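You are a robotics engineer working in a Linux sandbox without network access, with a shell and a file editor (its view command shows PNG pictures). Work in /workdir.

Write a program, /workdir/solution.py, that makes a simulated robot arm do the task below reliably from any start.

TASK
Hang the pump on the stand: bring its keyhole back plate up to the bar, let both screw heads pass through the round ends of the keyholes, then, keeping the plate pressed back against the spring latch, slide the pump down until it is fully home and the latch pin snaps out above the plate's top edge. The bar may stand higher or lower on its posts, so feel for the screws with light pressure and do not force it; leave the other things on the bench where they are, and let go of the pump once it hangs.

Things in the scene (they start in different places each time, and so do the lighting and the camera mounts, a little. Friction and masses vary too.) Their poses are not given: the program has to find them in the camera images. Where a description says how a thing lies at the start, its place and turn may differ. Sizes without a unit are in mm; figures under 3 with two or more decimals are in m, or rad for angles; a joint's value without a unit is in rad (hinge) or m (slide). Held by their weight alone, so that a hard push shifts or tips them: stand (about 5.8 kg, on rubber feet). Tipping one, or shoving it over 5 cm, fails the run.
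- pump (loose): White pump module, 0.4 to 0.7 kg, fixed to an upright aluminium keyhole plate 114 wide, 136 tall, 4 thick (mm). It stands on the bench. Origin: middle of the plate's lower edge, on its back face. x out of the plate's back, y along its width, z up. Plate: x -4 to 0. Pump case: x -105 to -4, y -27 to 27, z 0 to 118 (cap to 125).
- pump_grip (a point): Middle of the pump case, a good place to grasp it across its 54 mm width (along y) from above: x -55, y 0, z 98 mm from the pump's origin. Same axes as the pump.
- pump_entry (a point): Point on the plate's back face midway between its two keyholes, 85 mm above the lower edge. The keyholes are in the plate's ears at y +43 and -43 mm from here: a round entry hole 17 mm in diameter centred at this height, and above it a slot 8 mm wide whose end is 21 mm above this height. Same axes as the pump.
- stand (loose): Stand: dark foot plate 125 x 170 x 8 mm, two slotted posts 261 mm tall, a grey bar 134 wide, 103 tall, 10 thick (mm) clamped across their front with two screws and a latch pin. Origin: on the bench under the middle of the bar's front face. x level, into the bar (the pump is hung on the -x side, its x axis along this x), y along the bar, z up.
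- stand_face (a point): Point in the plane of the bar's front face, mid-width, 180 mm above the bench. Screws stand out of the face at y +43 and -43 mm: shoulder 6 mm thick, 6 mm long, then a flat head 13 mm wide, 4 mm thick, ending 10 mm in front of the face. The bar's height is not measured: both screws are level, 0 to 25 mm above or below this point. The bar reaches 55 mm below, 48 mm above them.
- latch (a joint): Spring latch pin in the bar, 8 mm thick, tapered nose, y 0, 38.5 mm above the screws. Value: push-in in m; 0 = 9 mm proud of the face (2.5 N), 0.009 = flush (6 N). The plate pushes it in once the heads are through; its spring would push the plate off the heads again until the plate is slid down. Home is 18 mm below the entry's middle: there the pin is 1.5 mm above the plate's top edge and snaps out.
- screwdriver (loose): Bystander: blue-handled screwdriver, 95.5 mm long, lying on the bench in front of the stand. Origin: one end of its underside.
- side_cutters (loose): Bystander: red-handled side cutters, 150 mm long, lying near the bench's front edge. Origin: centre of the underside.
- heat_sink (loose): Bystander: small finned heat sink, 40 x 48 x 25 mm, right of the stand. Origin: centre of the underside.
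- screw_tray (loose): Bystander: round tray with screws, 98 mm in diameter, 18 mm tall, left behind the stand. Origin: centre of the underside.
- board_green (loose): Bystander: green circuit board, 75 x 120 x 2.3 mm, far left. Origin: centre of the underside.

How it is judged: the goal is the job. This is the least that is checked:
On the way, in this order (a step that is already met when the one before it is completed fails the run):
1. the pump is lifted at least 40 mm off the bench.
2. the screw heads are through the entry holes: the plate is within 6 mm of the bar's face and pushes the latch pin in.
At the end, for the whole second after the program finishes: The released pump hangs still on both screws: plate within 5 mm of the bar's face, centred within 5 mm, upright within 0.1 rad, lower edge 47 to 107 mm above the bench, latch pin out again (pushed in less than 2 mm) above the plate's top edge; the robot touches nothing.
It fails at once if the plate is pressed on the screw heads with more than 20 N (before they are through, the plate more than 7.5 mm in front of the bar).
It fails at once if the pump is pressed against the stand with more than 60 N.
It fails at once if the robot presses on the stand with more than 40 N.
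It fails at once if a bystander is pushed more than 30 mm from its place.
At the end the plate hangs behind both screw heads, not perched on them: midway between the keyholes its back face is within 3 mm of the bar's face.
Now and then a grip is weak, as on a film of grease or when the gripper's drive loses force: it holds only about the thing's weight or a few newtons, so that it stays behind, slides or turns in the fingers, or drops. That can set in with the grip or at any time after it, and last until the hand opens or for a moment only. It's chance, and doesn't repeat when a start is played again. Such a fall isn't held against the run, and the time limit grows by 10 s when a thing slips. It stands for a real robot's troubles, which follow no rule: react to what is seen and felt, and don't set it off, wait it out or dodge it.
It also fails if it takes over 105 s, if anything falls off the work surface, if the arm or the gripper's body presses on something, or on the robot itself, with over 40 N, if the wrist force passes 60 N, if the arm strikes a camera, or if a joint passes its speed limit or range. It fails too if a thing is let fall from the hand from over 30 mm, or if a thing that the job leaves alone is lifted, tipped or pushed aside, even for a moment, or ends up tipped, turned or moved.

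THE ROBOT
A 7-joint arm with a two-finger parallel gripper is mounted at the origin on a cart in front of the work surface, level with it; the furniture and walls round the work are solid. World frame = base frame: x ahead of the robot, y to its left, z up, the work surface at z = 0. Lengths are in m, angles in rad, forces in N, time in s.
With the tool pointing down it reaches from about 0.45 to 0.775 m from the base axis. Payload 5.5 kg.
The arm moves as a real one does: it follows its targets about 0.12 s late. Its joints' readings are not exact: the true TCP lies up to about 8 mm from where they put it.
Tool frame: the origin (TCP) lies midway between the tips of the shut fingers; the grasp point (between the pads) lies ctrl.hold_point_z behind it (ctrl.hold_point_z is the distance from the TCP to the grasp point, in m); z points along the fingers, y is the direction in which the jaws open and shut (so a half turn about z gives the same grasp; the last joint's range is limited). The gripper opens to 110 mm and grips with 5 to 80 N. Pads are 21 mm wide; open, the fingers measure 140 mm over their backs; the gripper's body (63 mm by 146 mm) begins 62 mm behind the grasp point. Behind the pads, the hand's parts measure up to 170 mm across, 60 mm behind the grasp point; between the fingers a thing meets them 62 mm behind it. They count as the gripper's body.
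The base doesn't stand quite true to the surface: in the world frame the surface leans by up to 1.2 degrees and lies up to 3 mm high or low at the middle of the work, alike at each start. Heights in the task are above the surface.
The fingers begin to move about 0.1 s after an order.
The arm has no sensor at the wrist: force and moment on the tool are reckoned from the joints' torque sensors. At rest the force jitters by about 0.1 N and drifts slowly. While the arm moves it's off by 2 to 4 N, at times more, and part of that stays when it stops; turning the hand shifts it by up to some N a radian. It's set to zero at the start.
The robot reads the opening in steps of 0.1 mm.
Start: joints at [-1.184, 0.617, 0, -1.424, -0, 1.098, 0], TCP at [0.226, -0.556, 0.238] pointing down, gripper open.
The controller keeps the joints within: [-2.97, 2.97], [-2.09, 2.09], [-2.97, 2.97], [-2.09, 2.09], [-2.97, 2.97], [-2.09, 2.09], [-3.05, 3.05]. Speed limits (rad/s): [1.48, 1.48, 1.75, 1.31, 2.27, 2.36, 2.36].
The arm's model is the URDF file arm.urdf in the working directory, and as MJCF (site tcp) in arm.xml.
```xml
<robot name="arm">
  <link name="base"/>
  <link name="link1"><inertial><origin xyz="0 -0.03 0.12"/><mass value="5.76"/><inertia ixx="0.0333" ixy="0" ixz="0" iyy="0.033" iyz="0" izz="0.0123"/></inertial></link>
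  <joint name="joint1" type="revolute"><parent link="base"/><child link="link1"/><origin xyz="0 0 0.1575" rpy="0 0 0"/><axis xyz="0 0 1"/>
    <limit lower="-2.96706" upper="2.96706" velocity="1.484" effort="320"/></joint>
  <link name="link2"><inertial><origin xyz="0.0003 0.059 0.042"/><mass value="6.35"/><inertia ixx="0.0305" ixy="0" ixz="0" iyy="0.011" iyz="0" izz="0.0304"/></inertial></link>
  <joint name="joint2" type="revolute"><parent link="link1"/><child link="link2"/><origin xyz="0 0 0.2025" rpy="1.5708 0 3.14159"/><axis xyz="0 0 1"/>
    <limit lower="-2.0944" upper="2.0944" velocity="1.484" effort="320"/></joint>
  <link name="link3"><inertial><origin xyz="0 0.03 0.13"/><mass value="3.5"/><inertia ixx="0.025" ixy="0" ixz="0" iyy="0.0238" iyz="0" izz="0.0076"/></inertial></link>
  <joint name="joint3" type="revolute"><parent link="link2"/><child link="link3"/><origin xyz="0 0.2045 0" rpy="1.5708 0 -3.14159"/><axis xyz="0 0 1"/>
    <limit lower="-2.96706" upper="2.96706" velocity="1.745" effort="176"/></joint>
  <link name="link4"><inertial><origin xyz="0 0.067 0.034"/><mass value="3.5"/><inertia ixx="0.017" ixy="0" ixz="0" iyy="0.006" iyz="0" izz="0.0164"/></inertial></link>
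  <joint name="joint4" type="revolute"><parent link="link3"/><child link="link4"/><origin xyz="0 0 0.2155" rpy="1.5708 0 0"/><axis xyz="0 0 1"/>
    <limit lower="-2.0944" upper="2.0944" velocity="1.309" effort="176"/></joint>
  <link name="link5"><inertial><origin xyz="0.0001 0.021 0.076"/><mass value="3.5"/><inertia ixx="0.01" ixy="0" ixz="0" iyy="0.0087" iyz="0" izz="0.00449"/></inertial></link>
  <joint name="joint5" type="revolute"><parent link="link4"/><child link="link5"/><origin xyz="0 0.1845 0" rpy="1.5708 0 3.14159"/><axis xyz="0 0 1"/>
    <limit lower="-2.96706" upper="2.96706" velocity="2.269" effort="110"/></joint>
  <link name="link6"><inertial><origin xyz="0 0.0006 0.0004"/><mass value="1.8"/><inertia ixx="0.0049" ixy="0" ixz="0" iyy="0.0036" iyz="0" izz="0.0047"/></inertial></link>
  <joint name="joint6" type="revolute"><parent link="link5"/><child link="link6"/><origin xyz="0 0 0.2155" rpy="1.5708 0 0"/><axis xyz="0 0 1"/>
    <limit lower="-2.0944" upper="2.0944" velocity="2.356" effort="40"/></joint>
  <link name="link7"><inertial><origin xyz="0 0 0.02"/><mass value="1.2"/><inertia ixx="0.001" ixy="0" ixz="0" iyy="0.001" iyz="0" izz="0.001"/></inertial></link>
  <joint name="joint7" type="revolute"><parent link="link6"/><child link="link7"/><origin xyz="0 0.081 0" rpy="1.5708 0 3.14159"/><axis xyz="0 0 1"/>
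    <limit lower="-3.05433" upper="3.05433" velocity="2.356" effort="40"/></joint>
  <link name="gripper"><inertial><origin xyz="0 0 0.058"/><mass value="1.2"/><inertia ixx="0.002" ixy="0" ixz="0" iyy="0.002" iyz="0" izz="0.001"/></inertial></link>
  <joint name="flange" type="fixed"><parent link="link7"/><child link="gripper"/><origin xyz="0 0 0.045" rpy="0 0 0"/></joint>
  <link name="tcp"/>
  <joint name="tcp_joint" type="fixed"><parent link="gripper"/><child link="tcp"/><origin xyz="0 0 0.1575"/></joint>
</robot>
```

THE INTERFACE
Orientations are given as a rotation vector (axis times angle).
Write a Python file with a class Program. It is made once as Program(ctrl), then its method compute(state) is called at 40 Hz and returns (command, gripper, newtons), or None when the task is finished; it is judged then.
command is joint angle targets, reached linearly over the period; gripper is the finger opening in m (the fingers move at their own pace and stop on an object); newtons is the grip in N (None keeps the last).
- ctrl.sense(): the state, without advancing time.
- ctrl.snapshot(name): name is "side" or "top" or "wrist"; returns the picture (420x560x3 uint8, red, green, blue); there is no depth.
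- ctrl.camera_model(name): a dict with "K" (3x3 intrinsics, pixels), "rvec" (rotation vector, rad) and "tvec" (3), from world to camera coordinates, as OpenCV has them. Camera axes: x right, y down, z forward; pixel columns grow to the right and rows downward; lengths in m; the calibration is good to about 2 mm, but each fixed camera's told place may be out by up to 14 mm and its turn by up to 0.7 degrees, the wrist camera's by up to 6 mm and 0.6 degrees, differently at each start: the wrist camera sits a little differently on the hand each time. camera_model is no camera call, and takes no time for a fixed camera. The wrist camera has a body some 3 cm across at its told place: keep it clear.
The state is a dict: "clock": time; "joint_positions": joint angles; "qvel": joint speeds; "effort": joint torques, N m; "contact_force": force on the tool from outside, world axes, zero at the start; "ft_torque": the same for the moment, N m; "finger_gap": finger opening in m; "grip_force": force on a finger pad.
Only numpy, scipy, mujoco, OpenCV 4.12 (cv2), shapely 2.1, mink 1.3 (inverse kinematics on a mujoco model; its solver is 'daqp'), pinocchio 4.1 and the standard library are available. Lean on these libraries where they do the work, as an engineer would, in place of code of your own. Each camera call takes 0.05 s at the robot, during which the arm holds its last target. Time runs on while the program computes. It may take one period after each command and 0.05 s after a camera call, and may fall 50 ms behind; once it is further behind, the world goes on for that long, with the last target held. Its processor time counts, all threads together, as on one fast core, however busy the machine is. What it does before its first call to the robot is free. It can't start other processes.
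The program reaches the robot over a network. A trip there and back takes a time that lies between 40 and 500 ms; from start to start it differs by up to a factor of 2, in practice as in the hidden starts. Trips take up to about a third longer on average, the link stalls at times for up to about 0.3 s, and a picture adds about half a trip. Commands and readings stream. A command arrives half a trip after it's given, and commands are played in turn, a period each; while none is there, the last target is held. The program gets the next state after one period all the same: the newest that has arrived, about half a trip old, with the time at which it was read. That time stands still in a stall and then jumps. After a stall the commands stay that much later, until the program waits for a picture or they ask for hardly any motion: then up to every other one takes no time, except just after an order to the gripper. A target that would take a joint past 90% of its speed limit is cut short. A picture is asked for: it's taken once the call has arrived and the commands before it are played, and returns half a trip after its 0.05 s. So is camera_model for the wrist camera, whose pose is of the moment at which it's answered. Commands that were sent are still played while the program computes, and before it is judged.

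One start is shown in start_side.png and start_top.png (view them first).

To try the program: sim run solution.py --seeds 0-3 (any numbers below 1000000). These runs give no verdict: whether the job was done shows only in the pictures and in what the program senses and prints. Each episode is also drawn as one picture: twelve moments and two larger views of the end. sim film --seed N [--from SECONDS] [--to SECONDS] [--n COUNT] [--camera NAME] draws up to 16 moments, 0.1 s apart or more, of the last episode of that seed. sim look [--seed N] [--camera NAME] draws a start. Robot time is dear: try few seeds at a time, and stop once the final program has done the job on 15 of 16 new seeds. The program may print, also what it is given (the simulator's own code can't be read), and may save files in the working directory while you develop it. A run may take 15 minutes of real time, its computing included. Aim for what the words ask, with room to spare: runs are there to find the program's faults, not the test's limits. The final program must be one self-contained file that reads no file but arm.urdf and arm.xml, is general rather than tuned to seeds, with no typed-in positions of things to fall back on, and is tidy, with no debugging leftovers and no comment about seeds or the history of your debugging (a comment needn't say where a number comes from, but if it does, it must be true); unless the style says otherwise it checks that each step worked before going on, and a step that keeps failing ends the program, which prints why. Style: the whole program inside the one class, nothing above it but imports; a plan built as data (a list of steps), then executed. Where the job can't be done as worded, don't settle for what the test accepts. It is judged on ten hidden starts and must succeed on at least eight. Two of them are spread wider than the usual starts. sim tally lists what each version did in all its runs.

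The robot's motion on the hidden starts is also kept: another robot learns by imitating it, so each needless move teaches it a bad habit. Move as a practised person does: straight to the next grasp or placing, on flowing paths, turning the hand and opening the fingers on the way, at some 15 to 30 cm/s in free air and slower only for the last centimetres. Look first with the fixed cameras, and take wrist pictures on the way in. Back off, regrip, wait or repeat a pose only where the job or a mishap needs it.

View /workdir/start_side.png

View /workdir/start_top.png

```bash
cd /workdir; ls -la; cat arm.xml; sim --help; nproc; python -V
```

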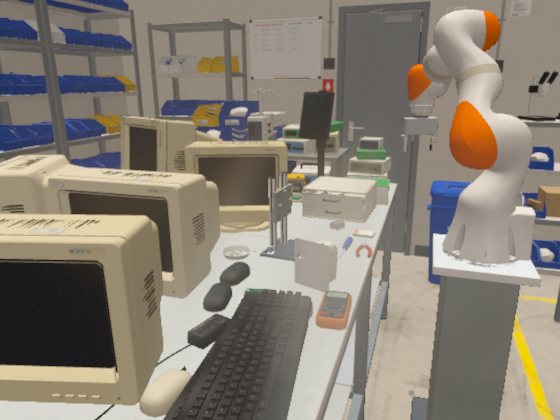

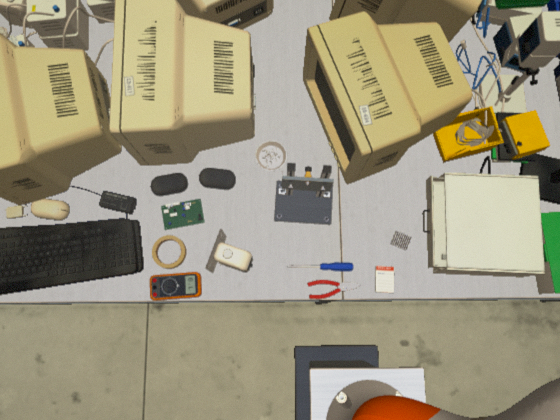

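```text
total 704
drwxr-xr-x  3 agent agent   4096 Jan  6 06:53 .
drwxr-xr-x 23 root  root    4096 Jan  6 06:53 ..
-rw-r--r--  1 agent agent   3287 Jan  1  1970 arm.urdf
-rw-r--r--  1 agent agent   2241 Jan  1  1970 arm.xml
drwxr-xr-x  2 agent agent   4096 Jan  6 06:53 pics
-rw-r--r--  1 agent agent 310181 Jan  1  1970 start_side.png
-rw-r--r--  1 agent agent 387142 Jan  1  1970 start_top.png
<mujoco model="arm">
  <compiler angle="radian" eulerseq="XYZ"/>
  <worldbody>
    <body name="link1" pos="0 0 0.1575" euler="0 0 0">
      <joint name="joint1" axis="0 0 1" range="-2.96706 2.96706" armature="6.61"/>
      <inertial pos="0 -0.03 0.12" mass="5.76" fullinertia="0.0333 0.033 0.0123 0 0 0"/>
      <body name="link2" pos="0 0 0.2025" euler="1.5708 0 3.14159">
        <joint name="joint2" axis="0 0 1" range="-2.0944 2.0944" armature="6.61"/>
        <inertial pos="0.0003 0.059 0.042" mass="6.35" fullinertia="0.0305 0.011 0.0304 0 0 0"/>
        <body name="link3" pos="0 0.2045 0" euler="1.5708 0 -3.14159">
          <joint name="joint3" axis="0 0 1" range="-2.96706 2.96706" armature="3.13"/>
          <inertial pos="0 0.03 0.13" mass="3.5" fullinertia="0.025 0.0238 0.0076 0 0 0"/>
          <body name="link4" pos="0 0 0.2155" euler="1.5708 0 0">
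            <joint name="joint4" axis="0 0 1" range="-2.0944 2.0944" armature="3.13"/>
            <inertial pos="0 0.067 0.034" mass="3.5" fullinertia="0.017 0.006 0.0164 0 0 0"/>
            <body name="link5" pos="0 0.1845 0" euler="1.5708 0 3.14159">
              <joint name="joint5" axis="0 0 1" range="-2.96706 2.96706" armature="1.76"/>
              <inertial pos="0.0001 0.021 0.076" mass="3.5" fullinertia="0.01 0.0087 0.00449 0 0 0"/>
              <body name="link6" pos="0 0 0.2155" euler="1.5708 0 0">
                <joint name="joint6" axis="0 0 1" range="-2.0944 2.0944" armature="0.514"/>
                <inertial pos="0 0.0006 0.0004" mass="1.8" fullinertia="0.0049 0.0036 0.0047 0 0 0"/>
                <body name="link7" pos="0 0.081 0" euler="1.5708 0 3.14159">
                  <joint name="joint7" axis="0 0 1" range="-3.05433 3.05433" armature="0.504"/>
                  <inertial pos="0 0 0.02" mass="1.2" fullinertia="0.001 0.001 0.001 0 0 0"/>
                  <body name="gripper" pos="0 0 0.045" euler="0 0 0">
                    <inertial pos="0 0 0.058" mass="1.2" diaginertia="0.002 0.002 0.001"/>
                    <site name="tcp" pos="0 0 0.1575"/>
                  </body>
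                </body>
              </body>
            </body>
          </body>
        </body>
      </body>
    </body>
  </worldbody>
</mujoco>usage: sim [-h] {run,look,film,tally} ...

positional arguments:
  {run,look,film,tally}

options:
  -h, --help            show this help message and exit
4
Python 3.13.15
```

```bash
cd /workdir; sim run --help; sim look --help; sim film --help; sim tally; ls pics; for s in 0 1 2 3; do sim look --seed $s; done; ls pics
```

```text
usage: sim run [-h] [--seeds SEEDS] [--film] program

positional arguments:
  program

options:
  -h, --help     show this help message and exit
  --seeds SEEDS
  --film
usage: sim look [-h] [--seed SEED] [--camera CAMERA]

options:
  -h, --help       show this help message and exit
  --seed SEED
  --camera CAMERA
usage: sim film [-h] [--seed SEED] [--from START] [--to STOP] [--n N]
                [--camera CAMERA]

options:
  -h, --help       show this help message and exit
  --seed SEED
  --from START
  --to STOP
  --n N
  --camera CAMERA
no runs yet
picture: /workdir/pics/look_1.png
picture: /workdir/pics/look_2.png
picture: /workdir/pics/look_3.png
picture: /workdir/pics/look_4.png
look_1.png
look_2.png
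look_3.png
look_4.png
```

View /workdir/pics/look_1.png

View /workdir/pics/look_2.png

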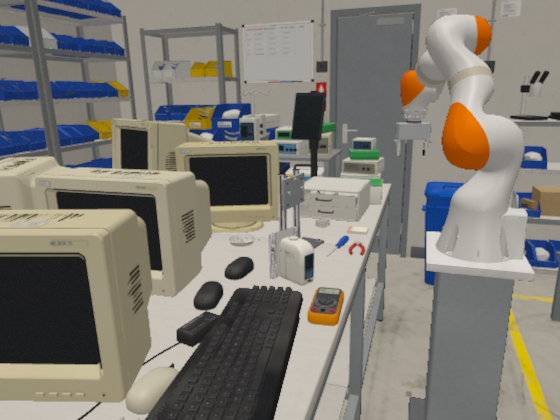

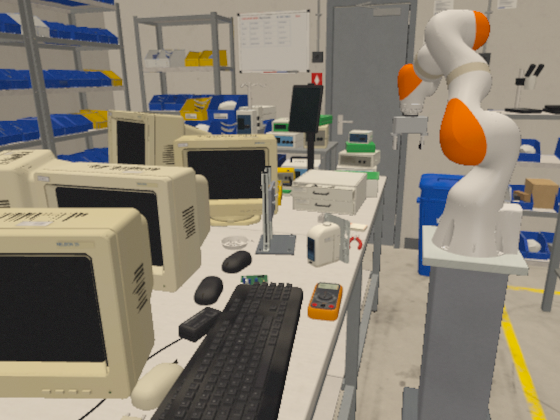

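```bash
cd /workdir; mkdir -p looks; for s in $(seq 0 23); do for c in top side; do f=$(sim look --seed $s --camera $c | awk '{print $2}'); mv $f looks/${c}_$s.png; done; done; f=$(sim look --seed 0 --camera wrist | awk '{print $2}'); mv $f looks/wrist_0.png
python -c "
import cv2,numpy as np
ims=[cv2.resize(cv2.imread(f'looks/top_{s}.png')[130:310,150:390],None,fx=2,fy=2,interpolation=cv2.INTER_CUBIC) for s in range(24)]
print(cv2.imread('looks/top_0.png').shape)
for k in range(2): cv2.imwrite(f'm{k}.png',np.vstack([np.hstack(ims[12*k+4*i:12*k+4*i+4]) for i in range(3)]))
"
```

View /workdir/m0.png

View /workdir/m1.png

View /workdir/looks/wrist_0.png

```text
(420, 560, 3)
```

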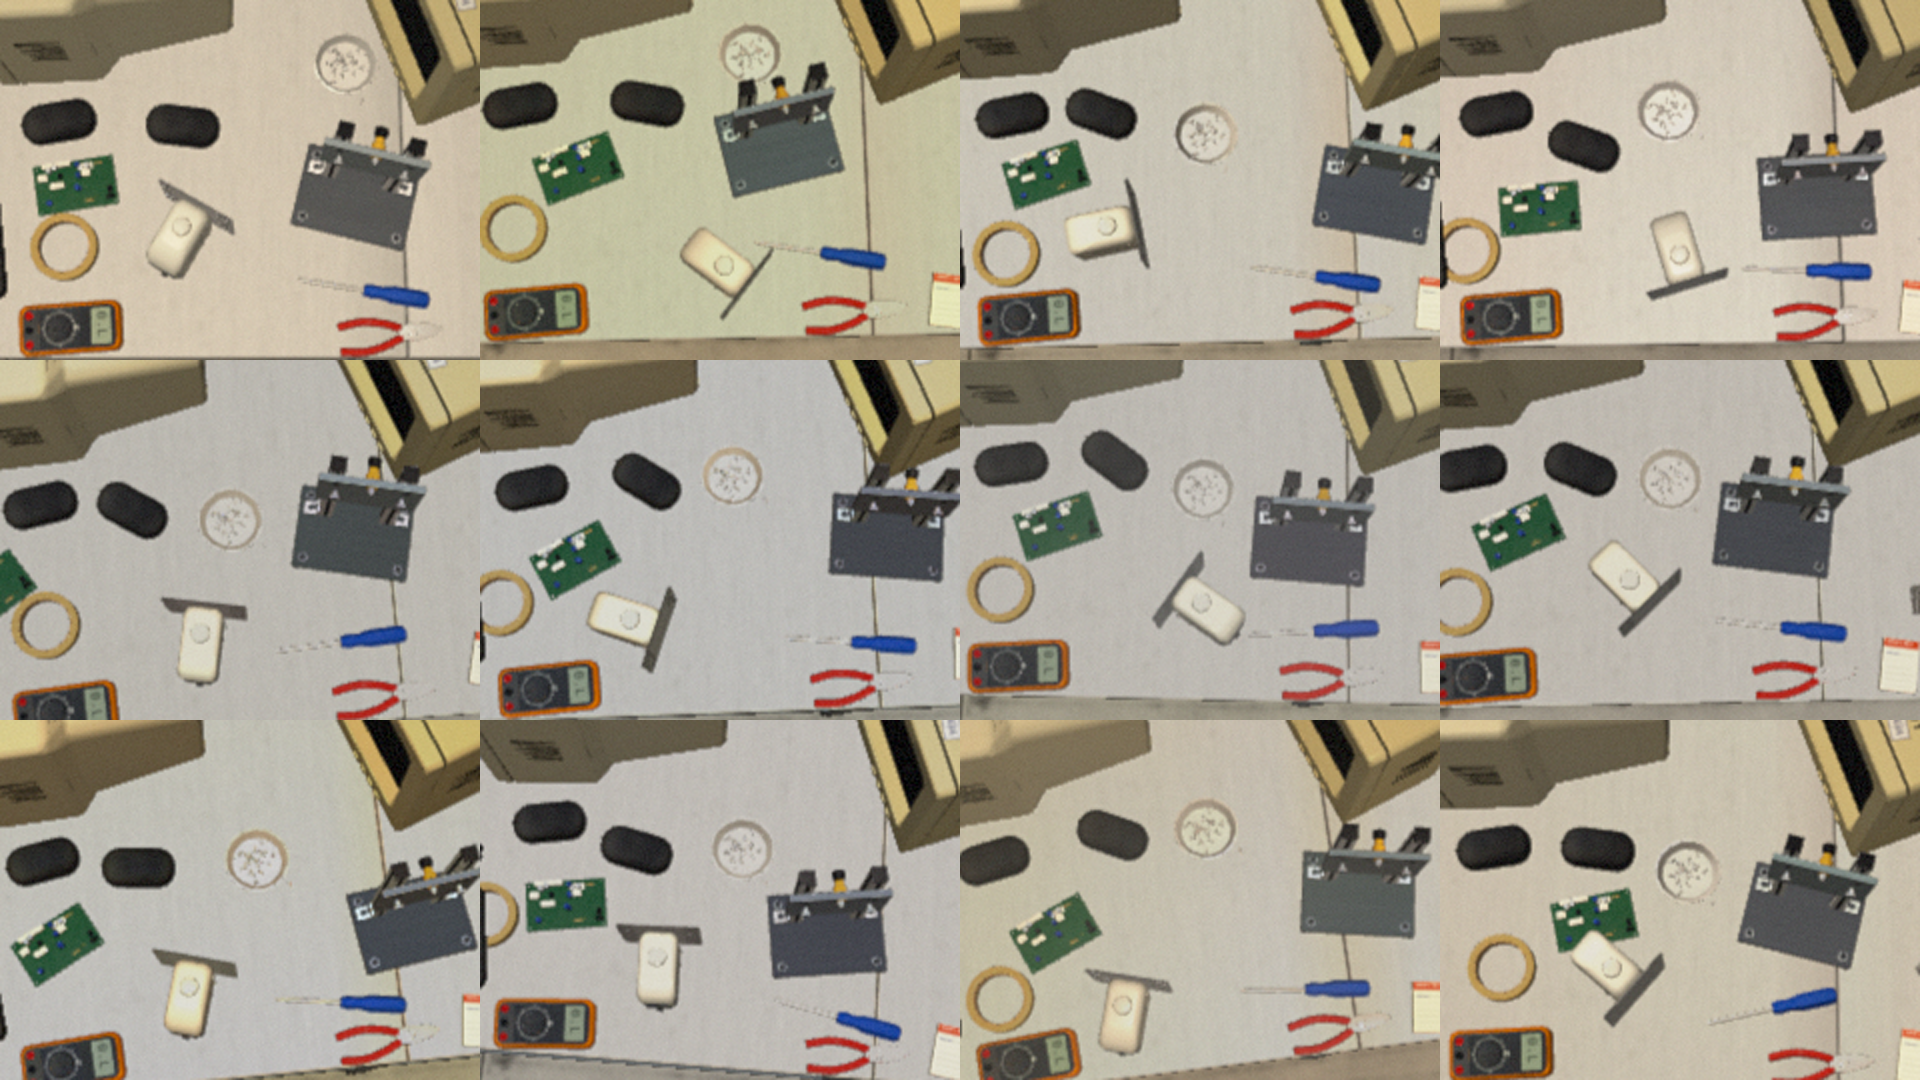

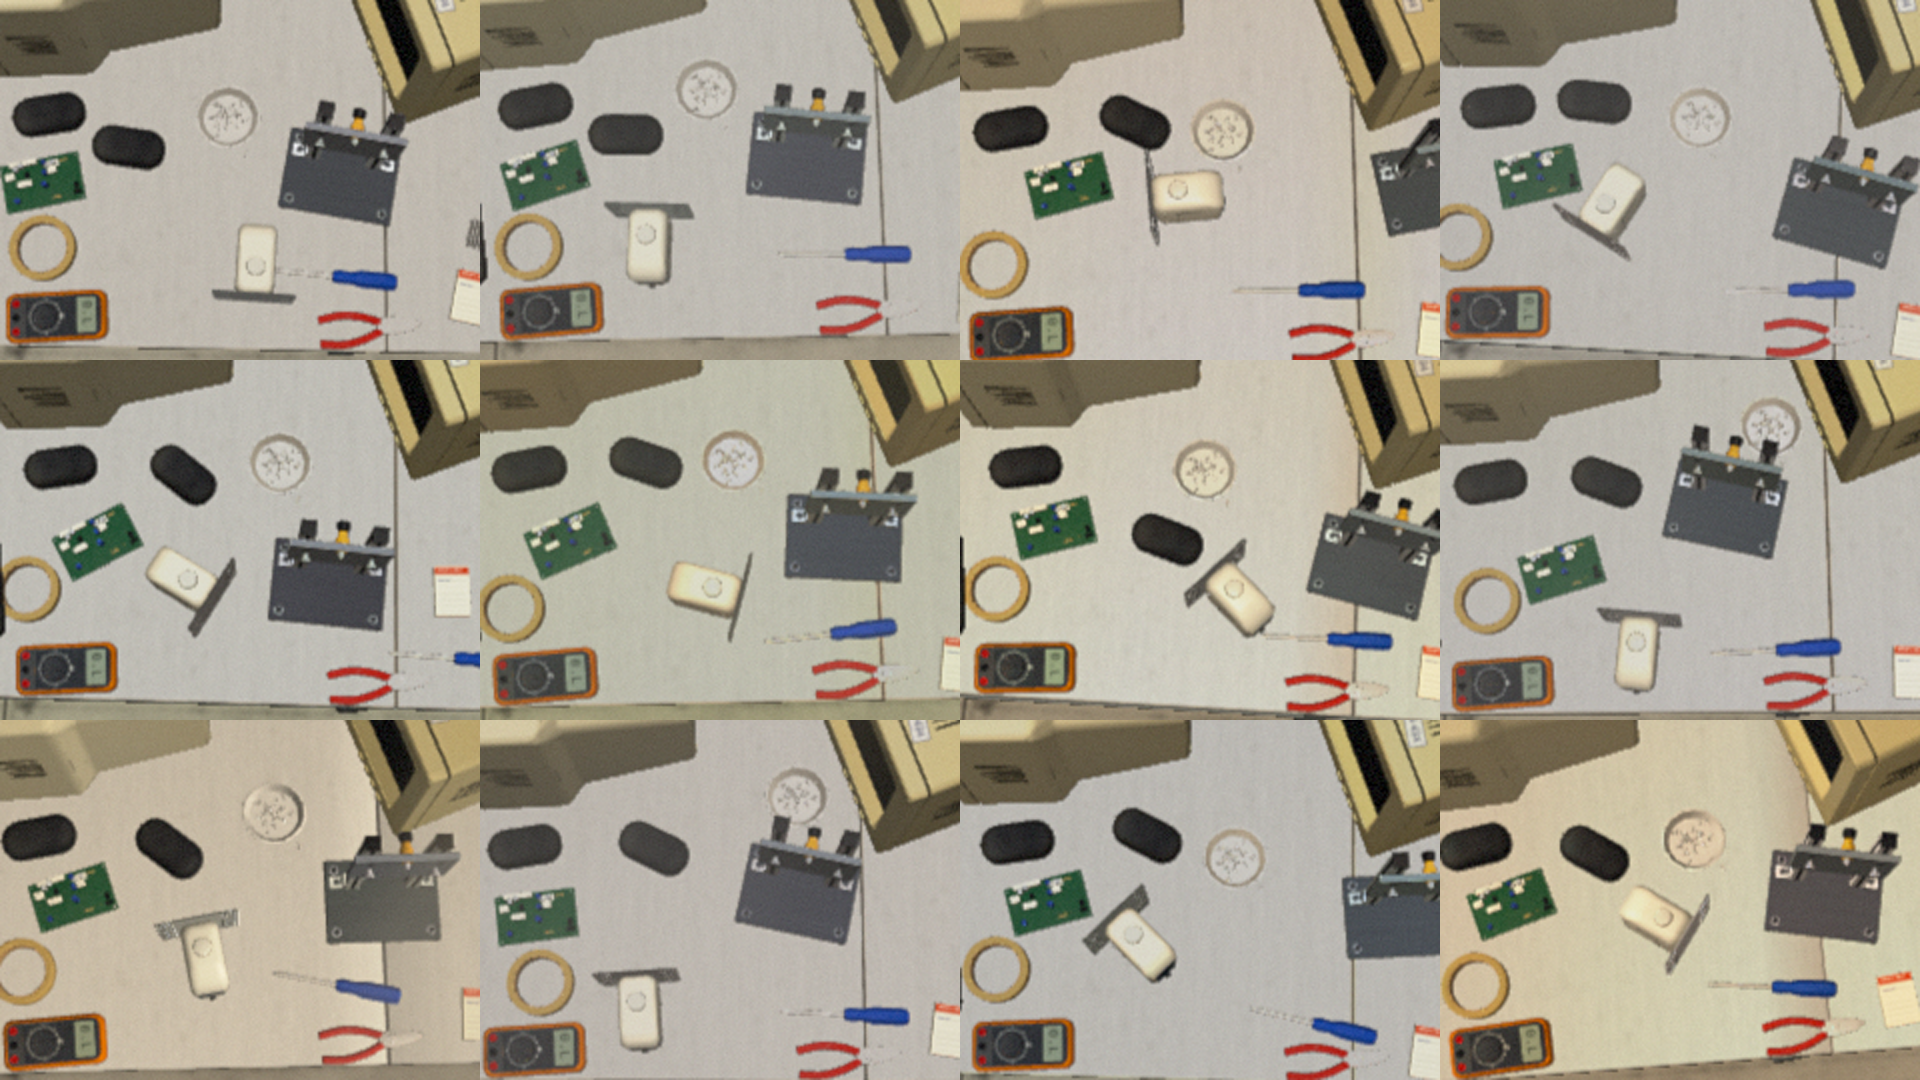

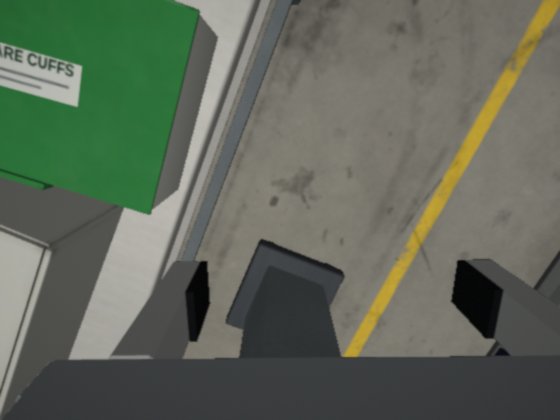

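```bash
cd /workdir; mkdir -p d; cat > probe.py <<'E'
import numpy as np, cv2, pickle, time, os, mujoco
class Program:
    def __init__(s,ctrl):
        s.c=ctrl
        print([a for a in dir(ctrl) if not a.startswith('_')], ctrl.hold_point_z)
        st=ctrl.sense(); print(st)
        d={}
        for n in ('top','side','wrist'):
            d[n]=ctrl.snapshot(n); print(n,ctrl.sense()['clock'])
            d[n+'_m']=ctrl.camera_model(n); print(ctrl.sense()['clock'])
            m=d[n+'_m'];R=cv2.Rodrigues(np.array(m['rvec'],float))[0]
            print(m,'pos',-R.T@np.array(m['tvec']),R)
        m=mujoco.MjModel.from_xml_path('arm.xml');dd=mujoco.MjData(m);dd.qpos[:]=st['joint_positions'];mujoco.mj_forward(m,dd)
        Rt=dd.site_xmat[0].reshape(3,3);print('tcp',dd.site_xpos[0],Rt)
        print('cam in tool',Rt.T@(-R.T@np.array(d['wrist_m']['tvec'])-dd.site_xpos[0]),Rt.T@R.T)
        pickle.dump(d,open(f'd/probe_{len(os.listdir("d"))}.pk','wb'))
        s.n=0;s.q=np.array(st['joint_positions'])
    def compute(s,st):
        s.n+=1
        print(round(st['clock'],3),end=' ')
        if s.n>20: return None
        return s.q,0.11,None
E
sim run probe.py --seeds 0-1
```

```text
seed 0: ran (3.05 s)
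  peaks (forces smoothed over 0.04 s; joint_speed as a share of its limit): {'wrist_N': 0.03, 'joint_speed': 0.0}
  printed:
    ['PlanningError', 'camera_model', 'hold_point_z', 'sense', 'snapshot'] 0.0125
    {'clock': 0.0, 'joint_positions': array([-1.18400532e+00,  6.17297206e-01,  1.02410213e-05, -1.42439766e+00,
            4.91079490e-08,  1.09828560e+00,  1.00921856e-05]), 'qvel': array([-0.00391382, -0.0015363 , -0.00331918,  0.00034402,  0.00183167,
            0.00654723,  0.00060017]), 'effort': array([ 6.67996608e-01, -6.08482934e+01, -1.57282127e-01,  2.45877944e+01,
           -6.00632857e-01,  1.65222103e-02,  2.83833901e-02]), 'contact_force': array([0., 0., 0.]), 'ft_torque': array([-0.00257486, -0.00166552, -0.003873  ]), 'grip_force': 0.0, 'finger_gap': 0.110448}
    top 0.2167
    0.2167
    {'K': array([[495.84574613,   0.        , 277.32093095],
           [  0.        , 495.84574613, 211.1530283 ],
           [  0.        ,   0.        ,   1.        ]]), 'rvec': array([ 2.1165994 , -2.13370085,  0.23697613]), 'tvec': array([0.28332562, 0.61737144, 1.35747257])} pos [0.33705033 0.30954206 1.44731941] [[-0.01010346 -0.99974062  0.0204112 ]
     [-0.979856    0.00582696 -0.1996203 ]
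     [ 0.19944959 -0.02201689 -0.97966072]]
    side 0.5583
    0.5583
    {'K': array([[431.82997167,   0.        , 284.90429625],
           [  0.        , 431.82997167, 209.16217952],
           [  0.        ,   0.        ,   1.        ]]), 'rvec': array([ 0.3603123 , -2.32640679,  1.78626922]), 'tvec': array([0.6278839 , 0.12338347, 1.43814184])} pos [0.18810438 1.48383403 0.49047623] [[-9.53189653e-01 -3.02373037e-01  1.76669561e-04]
     [-7.82481505e-02  2.46102136e-01 -9.66080206e-01]
     [ 2.92073127e-01 -9.20871481e-01 -2.58242141e-01]]
    wrist 0.8667
    1.05
    {'K': array([[336.38878454,   0.        , 277.15483258],
           [  0.        , 336.38878454, 207.33626388],
           [  0.        ,   0.        ,   1.        ]]), 'rvec': array([-0.58821681,  3.00337383,  0.41816237]), 'tvec': array([0.02172431, 0.54240113, 0.5430147 ])} pos [ 0.27277537 -0.61243292  0.37423978] [[-9.26132814e-01 -3.77197468e-01 -2.83862460e-04]
     [-3.62928986e-01  8.90893882e-01  2.73112874e-01]
     [-1.02764593e-01  2.53041817e-01 -9.61981953e-01]]
    tcp [ 0.22634725 -0.5557006   0.23751097] [[-3.77215963e-01  9.26125121e-01  6.14521063e-04]
     [ 9.26123926e-01  3.77216463e-01 -1.48762951e-03]
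     [-1.60953852e-03  7.96506341e-06 -9.99998705e-01]]
    cam in tool [-0.07027466  0.02159898 -0.1366157 ] [[ 2.09376238e-05  9.61541161e-01  2.74660873e-01]
     [-9.99999962e-01 -5.56366756e-05  2.71005389e-04]
     [ 2.75864054e-04 -2.74660868e-01  9.61541123e-01]]
    1.05 1.058 1.083 1.117 1.15 1.175 1.192 1.225 1.25 1.258 1.283 1.325 1.333 1.358 1.392 1.425 1.45 1.467 1.492 1.5 1.525 
seed 1: ran (2.98 s)
  peaks (forces smoothed over 0.04 s; joint_speed as a share of its limit): {'wrist_N': 0.03, 'joint_speed': 0.0}
  printed:
    ['PlanningError', 'camera_model', 'hold_point_z', 'sense', 'snapshot'] 0.0125
    {'clock': 0.0, 'joint_positions': array([-1.18399885e+00,  6.17303135e-01,  1.21869671e-06, -1.42440410e+00,
            1.87666866e-06,  1.09830271e+00, -2.69529885e-06]), 'qvel': array([-3.34338071e-03, -8.75870923e-05,  4.12333726e-03,  3.71872986e-03,
            2.32134164e-03,  3.58619389e-03,  1.71776752e-03]), 'effort': array([ 6.72129092e-01, -6.08175438e+01, -1.42499669e-01,  2.46243984e+01,
           -5.73241494e-01,  2.83322149e-02,  2.79019339e-02]), 'contact_force': array([0., 0., 0.]), 'ft_torque': array([ 0.00382191, -0.00874436,  0.00258711]), 'grip_force': 0.0, 'finger_gap': 0.110448}
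    top 0.2083
    0.2083
    {'K': array([[495.84574613,   0.        , 277.32093095],
           [  0.        , 495.84574613, 211.1530283 ],
           [  0.        ,   0.        ,   1.        ]]), 'rvec': array([ 2.11920718, -2.15571664,  0.21102823]), 'tvec': array([0.28167394, 0.57063542, 1.36269653])} pos [0.32688709 0.30165677 1.43668189] [[-0.01868514 -0.99966176  0.01808941]
     [-0.98419228  0.01520305 -0.17644948]
     [ 0.17611478 -0.02110045 -0.98414346]]
    side 0.5
    0.5
    {'K': array([[431.82997167,   0.        , 284.90429625],
           [  0.        , 431.82997167, 209.16217952],
           [  0.        ,   0.        ,   1.        ]]), 'rvec': array([ 0.34478731, -2.35670965,  1.77974149]), 'tvec': array([0.61593024, 0.12203963, 1.45891134])} pos [0.20601138 1.48847532 0.51447698] [[-0.95916588 -0.28279871  0.00506876]
     [-0.0822614   0.26176963 -0.96161828]
     [ 0.27061757 -0.92276842 -0.27434391]]
    wrist 0.7917
    0.9583
    {'K': array([[336.38878454,   0.        , 277.15483258],
           [  0.        , 336.38878454, 207.33626388],
           [  0.        ,   0.        ,   1.        ]]), 'rvec': array([-0.58821686,  3.00337367,  0.41816252]), 'tvec': array([0.02172954, 0.54240241, 0.54301159])} pos [ 0.27278045 -0.61243132  0.37423635] [[-9.26132790e-01 -3.77197528e-01 -2.83762847e-04]
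     [-3.62929005e-01  8.90893837e-01  2.73112997e-01]
     [-1.02764745e-01  2.53041887e-01 -9.61981918e-01]]
    tcp [ 0.22634336 -0.55569293  0.23750511] [[-3.77226239e-01  9.26120945e-01  6.00069336e-04]
     [ 9.26119791e-01  3.77226716e-01 -1.46168324e-03]
     [-1.58005765e-03  4.35081692e-06 -9.99998752e-01]]
    cam in tool [-0.07027988  0.02160373 -0.13662027] [[ 3.19414543e-05  9.61549224e-01  2.74632645e-01]
     [-9.99999960e-01 -4.60086207e-05  2.77392393e-04]
     [ 2.79361909e-04 -2.74632643e-01  9.61549184e-01]]
    0.958 1.0 1.025 1.042 1.067 1.083 1.108 1.15 1.175 1.2 1.225 1.233 1.25 1.275 1.292 1.35 1.375 1.4 1.425 1.442 1.467 
seed 0 drawn, picture: /workdir/pics/film_2_0.png
seed 1 drawn, picture: /workdir/pics/film_2_1.png
2 run
```

```bash
cd /workdir; cat > t.py <<'E'
import pickle,numpy as np,cv2
d=pickle.load(open('d/probe_0.pk','rb'));m=d['top_m'];R=cv2.Rodrigues(m['rvec'])[0];C=-R.T@m['tvec']
def bp(u,v,z):
    r=R.T@np.linalg.solve(m['K'],[u/2+150,v/2+130,1]);return (C+r*(z-C[2])/r[2]).round(4)
print(bp(178,238,.118),bp(160,182,.136),bp(233,224,.136),[bp(*p,.008) for p in[(307,144),(403,248),(291,225)]],bp(380,145,.22))
for p in [(256,258),(160,260),(215,190),(260,250),(160,290)]: print(bp(*p,.118))
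cv2.imwrite('v.png',np.hstack([cv2.resize(d['top'][170:290,210:380,::-1],None,fx=6,fy=6,interpolation=cv2.INTER_CUBIC),cv2.resize(d['side'][165:285,230:370,::-1],None,fx=6,fy=6,interpolation=cv2.INTER_CUBIC)]))
E
python t.py
```

View /workdir/v.png

```text
[0.5044 0.3838 0.118 ] [0.5778 0.4073 0.136 ] [0.5203 0.3098 0.136 ] [array([0.6574, 0.199 , 0.008 ]), array([0.5011, 0.0618, 0.008 ]), array([0.5361, 0.2249, 0.008 ])] [0.6084 0.1223 0.22  ]
[0.4766 0.2792 0.118 ]
[0.475  0.4077 0.118 ]
[0.5696 0.334  0.118 ]
[0.4873 0.2737 0.118 ]
[0.435  0.4074 0.118 ]
```

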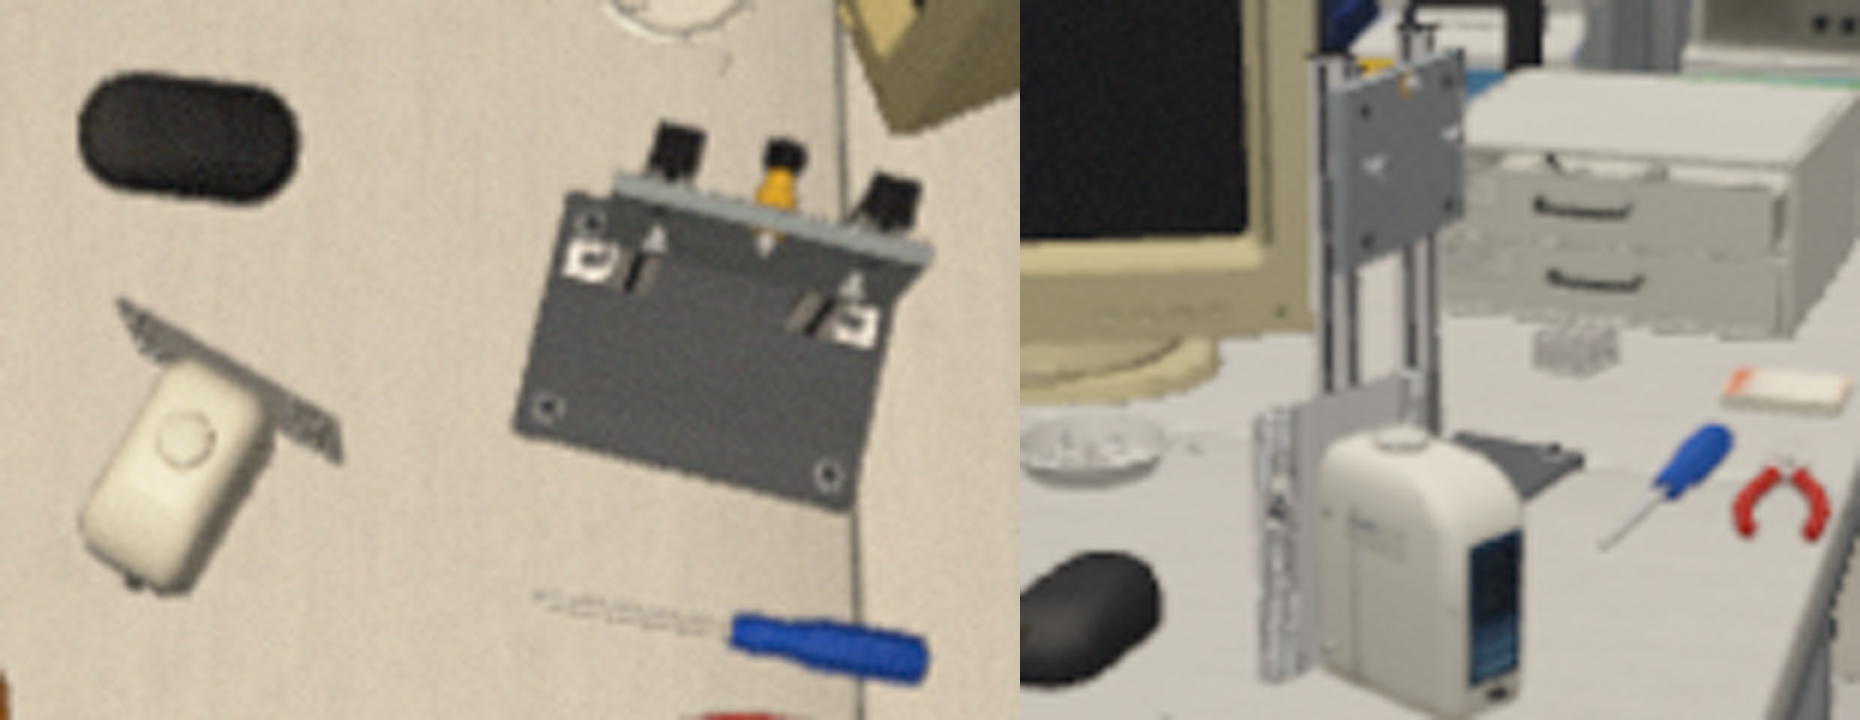

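```bash
cd /workdir; cat > explore.py <<'E'
import numpy as np, cv2, pickle, mujoco, mink
from scipy.spatial.transform import Rotation as Ro
def pose(p,yaw,tilt):
    T=np.eye(4);T[:3,:3]=Ro.from_euler('ZY',[yaw,np.pi-tilt]).as_matrix();T[:3,3]=p;return T
class Program:
    def __init__(s,ctrl):
        s.c=ctrl;s.m=mujoco.MjModel.from_xml_path('arm.xml');s.cfg=mink.Configuration(s.m)
        s.t=mink.FrameTask('tcp','site',1,0.5);s.lim=[mink.ConfigurationLimit(s.m)]
        s.st=ctrl.sense();s.q=np.array(s.st['joint_positions']);s.g=s.run();s.out=[]
    def ik(s,T,q):
        s.cfg.update(q);s.t.set_target(mink.SE3.from_matrix(T))
        for i in range(30):
            v=mink.solve_ik(s.cfg,[s.t],1,'daqp',1e-4,limits=s.lim);s.cfg.integrate_inplace(v,min(1,.3/max(1e-9,abs(v).max())))
            if abs(v).max()<1e-6:break
        return s.cfg.q.copy()
    def go(s,T):
        q0=s.q;q1=s.ik(T,q0);n=int(40*max(.7,abs(q1-q0).max()*1.9))
        for u in np.linspace(0,1,n):
            s.q=q0+(q1-q0)*u**3*(10-15*u+6*u*u);yield s.q,.11,None
    def pic(s):
        for i in range(10): yield s.q,.11,None
        im=s.c.snapshot('wrist');s.out.append((im,s.c.sense()['joint_positions'],s.q));print(s.q.round(2),(s.out[-1][1]-s.q).round(4),s.c.sense()['contact_force'])
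    def run(s):
        yield from s.go(pose([.4,-.35,.38],0,.26))
        for p,yaw,t in [([.48,.13,.33],-.2,.26),([.48,.15,.20],-.2,.26),([.51,.145,.19],-.2,.0),([.50,.145,.2],-.2,.45),([.47,.15,.30],-.2,.6),([.504,.384,.26],-.53,.26),([.504,.384,.18],-.53,.26),([.504,.384,.18],-.53,0),([.52,.38,.18],-.53,.6),([.49,.384,.2],1.04,.26)]:
            yield from s.go(pose(p,yaw,t));yield from s.pic()
        pickle.dump(s.out,open('d/ex0.pk','wb'))
    def compute(s,st):
        s.st=st;return next(s.g,None)
E
sim run explore.py --seeds 0; python -c "
import pickle,cv2,numpy as np
o=[a[0][:,:,::-1] for a in pickle.load(open('d/ex0.pk','rb'))]
o+=[o[0]*0]*2
cv2.imwrite('v.png',np.vstack([np.hstack(o[3*i:3*i+3]) for i in range(4)]))"
```

View /workdir/v.png

```text
seed 0: ran (21.97 s)
  peaks (forces smoothed over 0.04 s; joint_speed as a share of its limit): {'wrist_N': 3.42, 'joint_speed': 0.76}
  printed:
    [-0.39  0.24  0.84 -1.84 -0.4   0.96  0.83] [ 0. -0.  0. -0.  0. -0. -0.] [-4.72033927 -1.50186717 -1.66741547]
    [-0.19  0.46  0.71 -1.97 -0.71  0.72  1.15] [-0.     -0.      0.      0.      0.      0.0001 -0.0001] [-4.08770769 -0.41678878 -2.0341357 ]
    [-0.27  0.66  0.76 -1.7  -0.53  1.    0.89] [ 0.     -0.     -0.     -0.0001 -0.0001 -0.0001  0.0001] [-4.08575104 -0.89361412 -0.97314744]
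    [-0.02  0.41  0.53 -2.05 -0.97  0.57  1.43] [-0.  0.  0.  0.  0.  0. -0.] [-4.12523885 -1.2811416  -2.13339554]
    [-0.04  0.14  0.61 -2.09 -0.85  0.65  1.37] [ 0.      0.0001 -0.      0.     -0.0001 -0.      0.    ] [-2.99201157 -1.22414358 -2.59903718]
    [ 0.34  0.72  0.69 -1.37 -0.74  1.23  1.69] [ 0. -0. -0. -0. -0. -0. -0.] [-2.74895218 -0.46420076 -1.95984541]
    [ 0.37  0.81  0.64 -1.44 -0.81  1.1   1.77] [-0. -0.  0.  0.  0.  0. -0.] [-4.82126637 -0.4917199  -1.03365952]
    [ 0.22  0.88  0.75 -1.34 -0.61  1.15  1.56] [ 0.     -0.     -0.     -0.     -0.0001 -0.      0.0001] [-3.82993177 -0.7762961  -1.05782959]
    [ 0.6   0.8   0.42 -1.5  -1.06  1.1   2.04] [-0.      0.      0.      0.      0.0001  0.     -0.0001] [-3.22264016  0.09002268 -2.69561996]
    [-0.05  0.84  1.03 -1.62 -0.82  0.89  0.16] [-0.  0. -0. -0.  0.  0.  0.] [-5.0341499  -5.17619485 -1.0760049 ]
seed 0 drawn, picture: /workdir/pics/film_3_0.png
1 run
```

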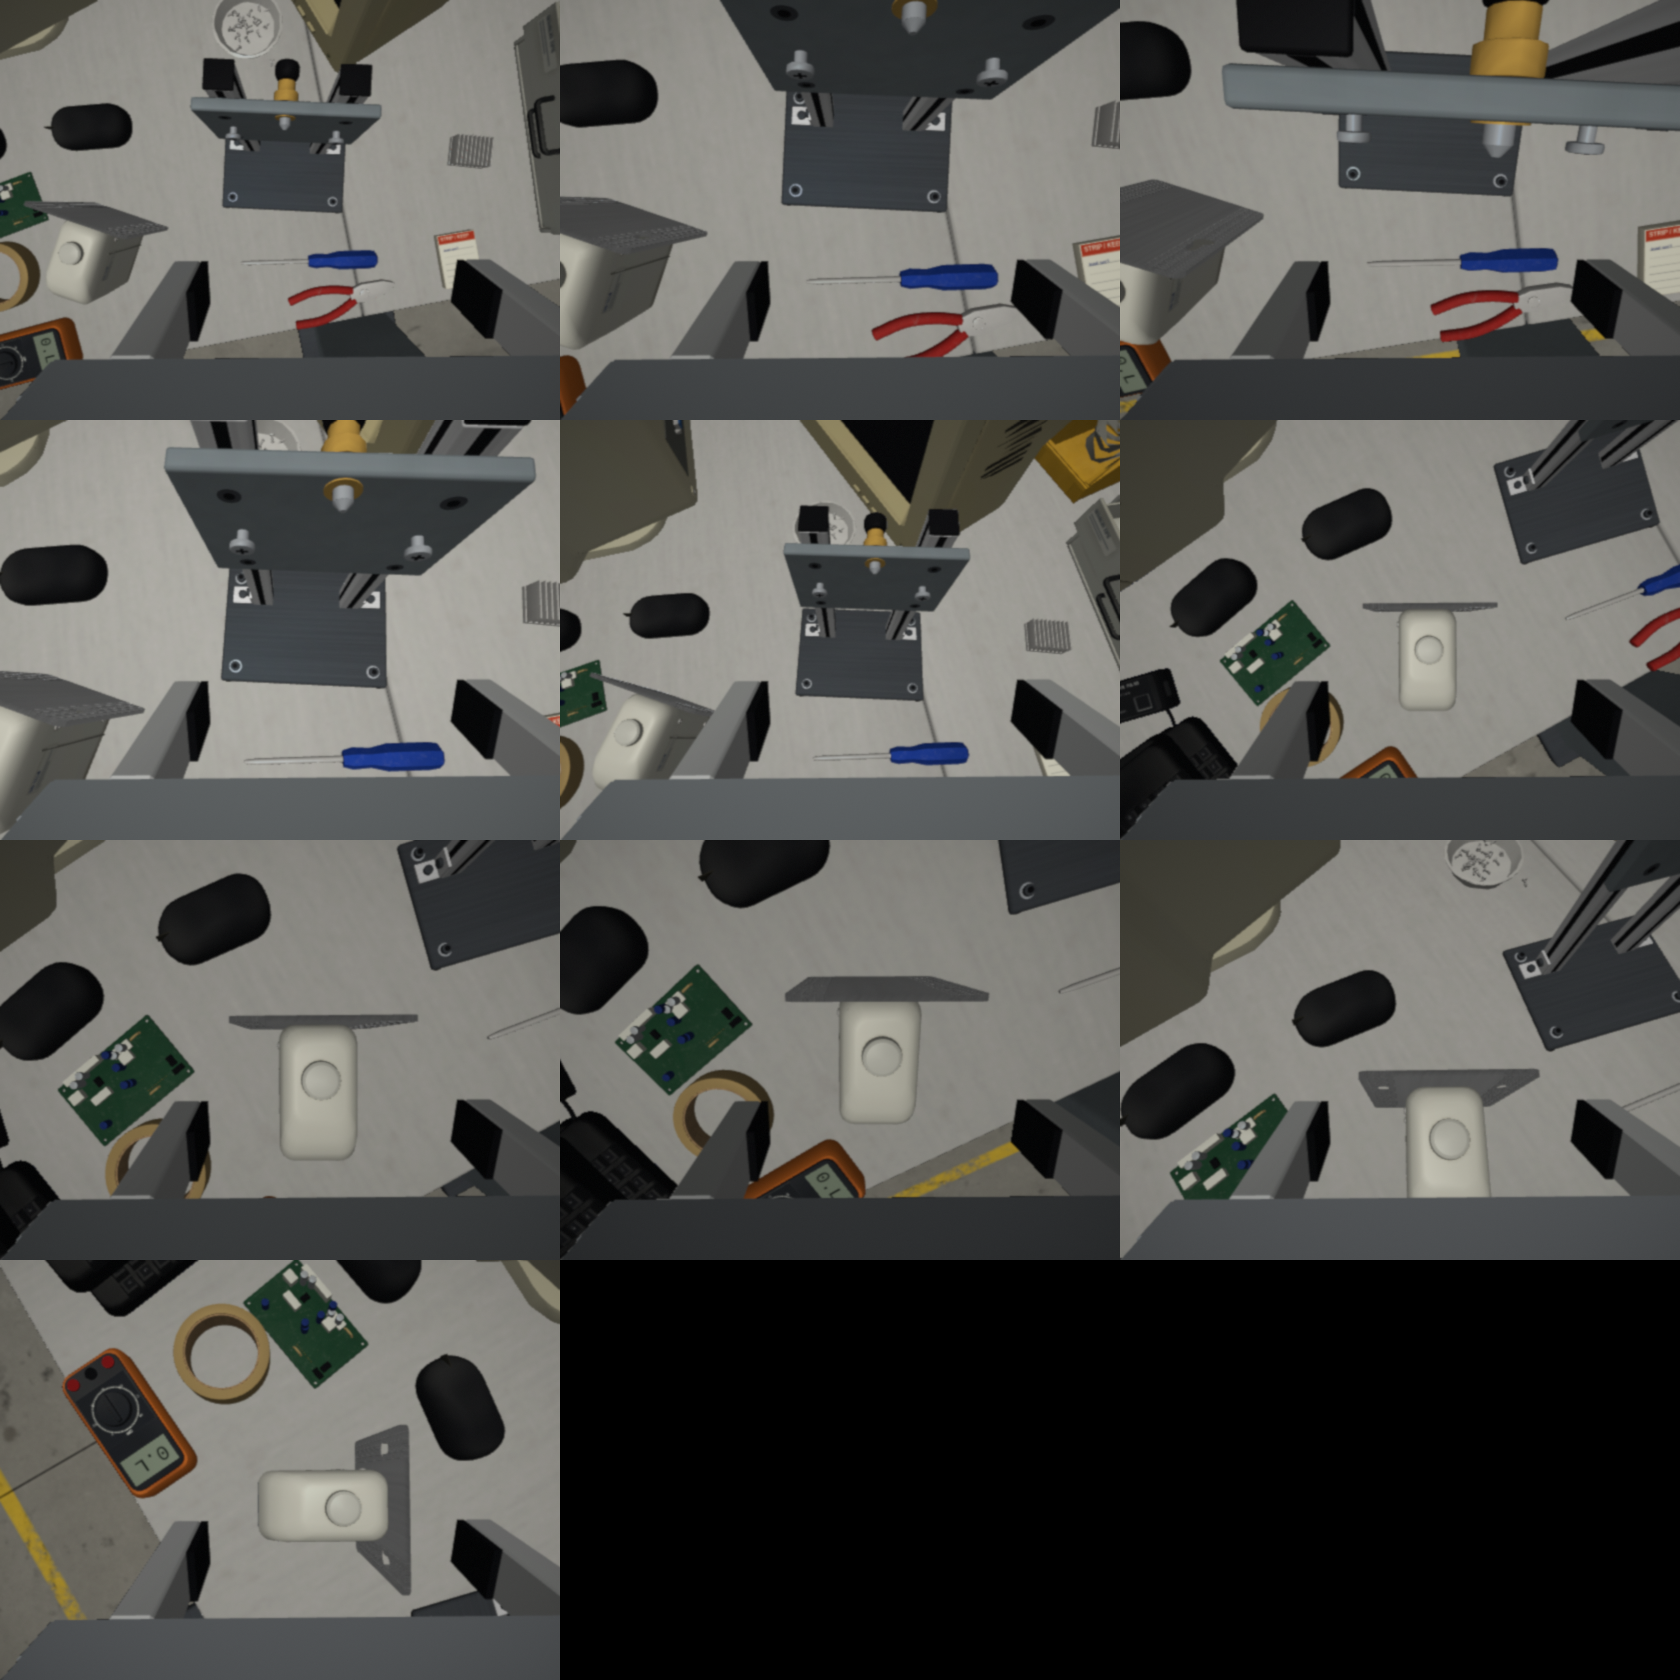

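```bash
cd /workdir; python -c "
import pickle,cv2,numpy as np
o=[a[0][:,:,::-1] for a in pickle.load(open('d/ex0.pk','rb'))]
z=lambda im,x,y,w,h,f: cv2.resize(cv2.convertScaleAbs(im[y:y+h,x:x+w],alpha=1.4),None,fx=f,fy=f,interpolation=cv2.INTER_CUBIC)
cv2.imwrite('v.png',np.vstack([np.hstack([z(o[0],170,45,240,180,4),z(o[3],150,10,400,300,2.4)]),np.hstack([z(o[6],205,150,240,180,4),z(o[9],220,160,240,180,4)])]))"
```

View /workdir/v.png

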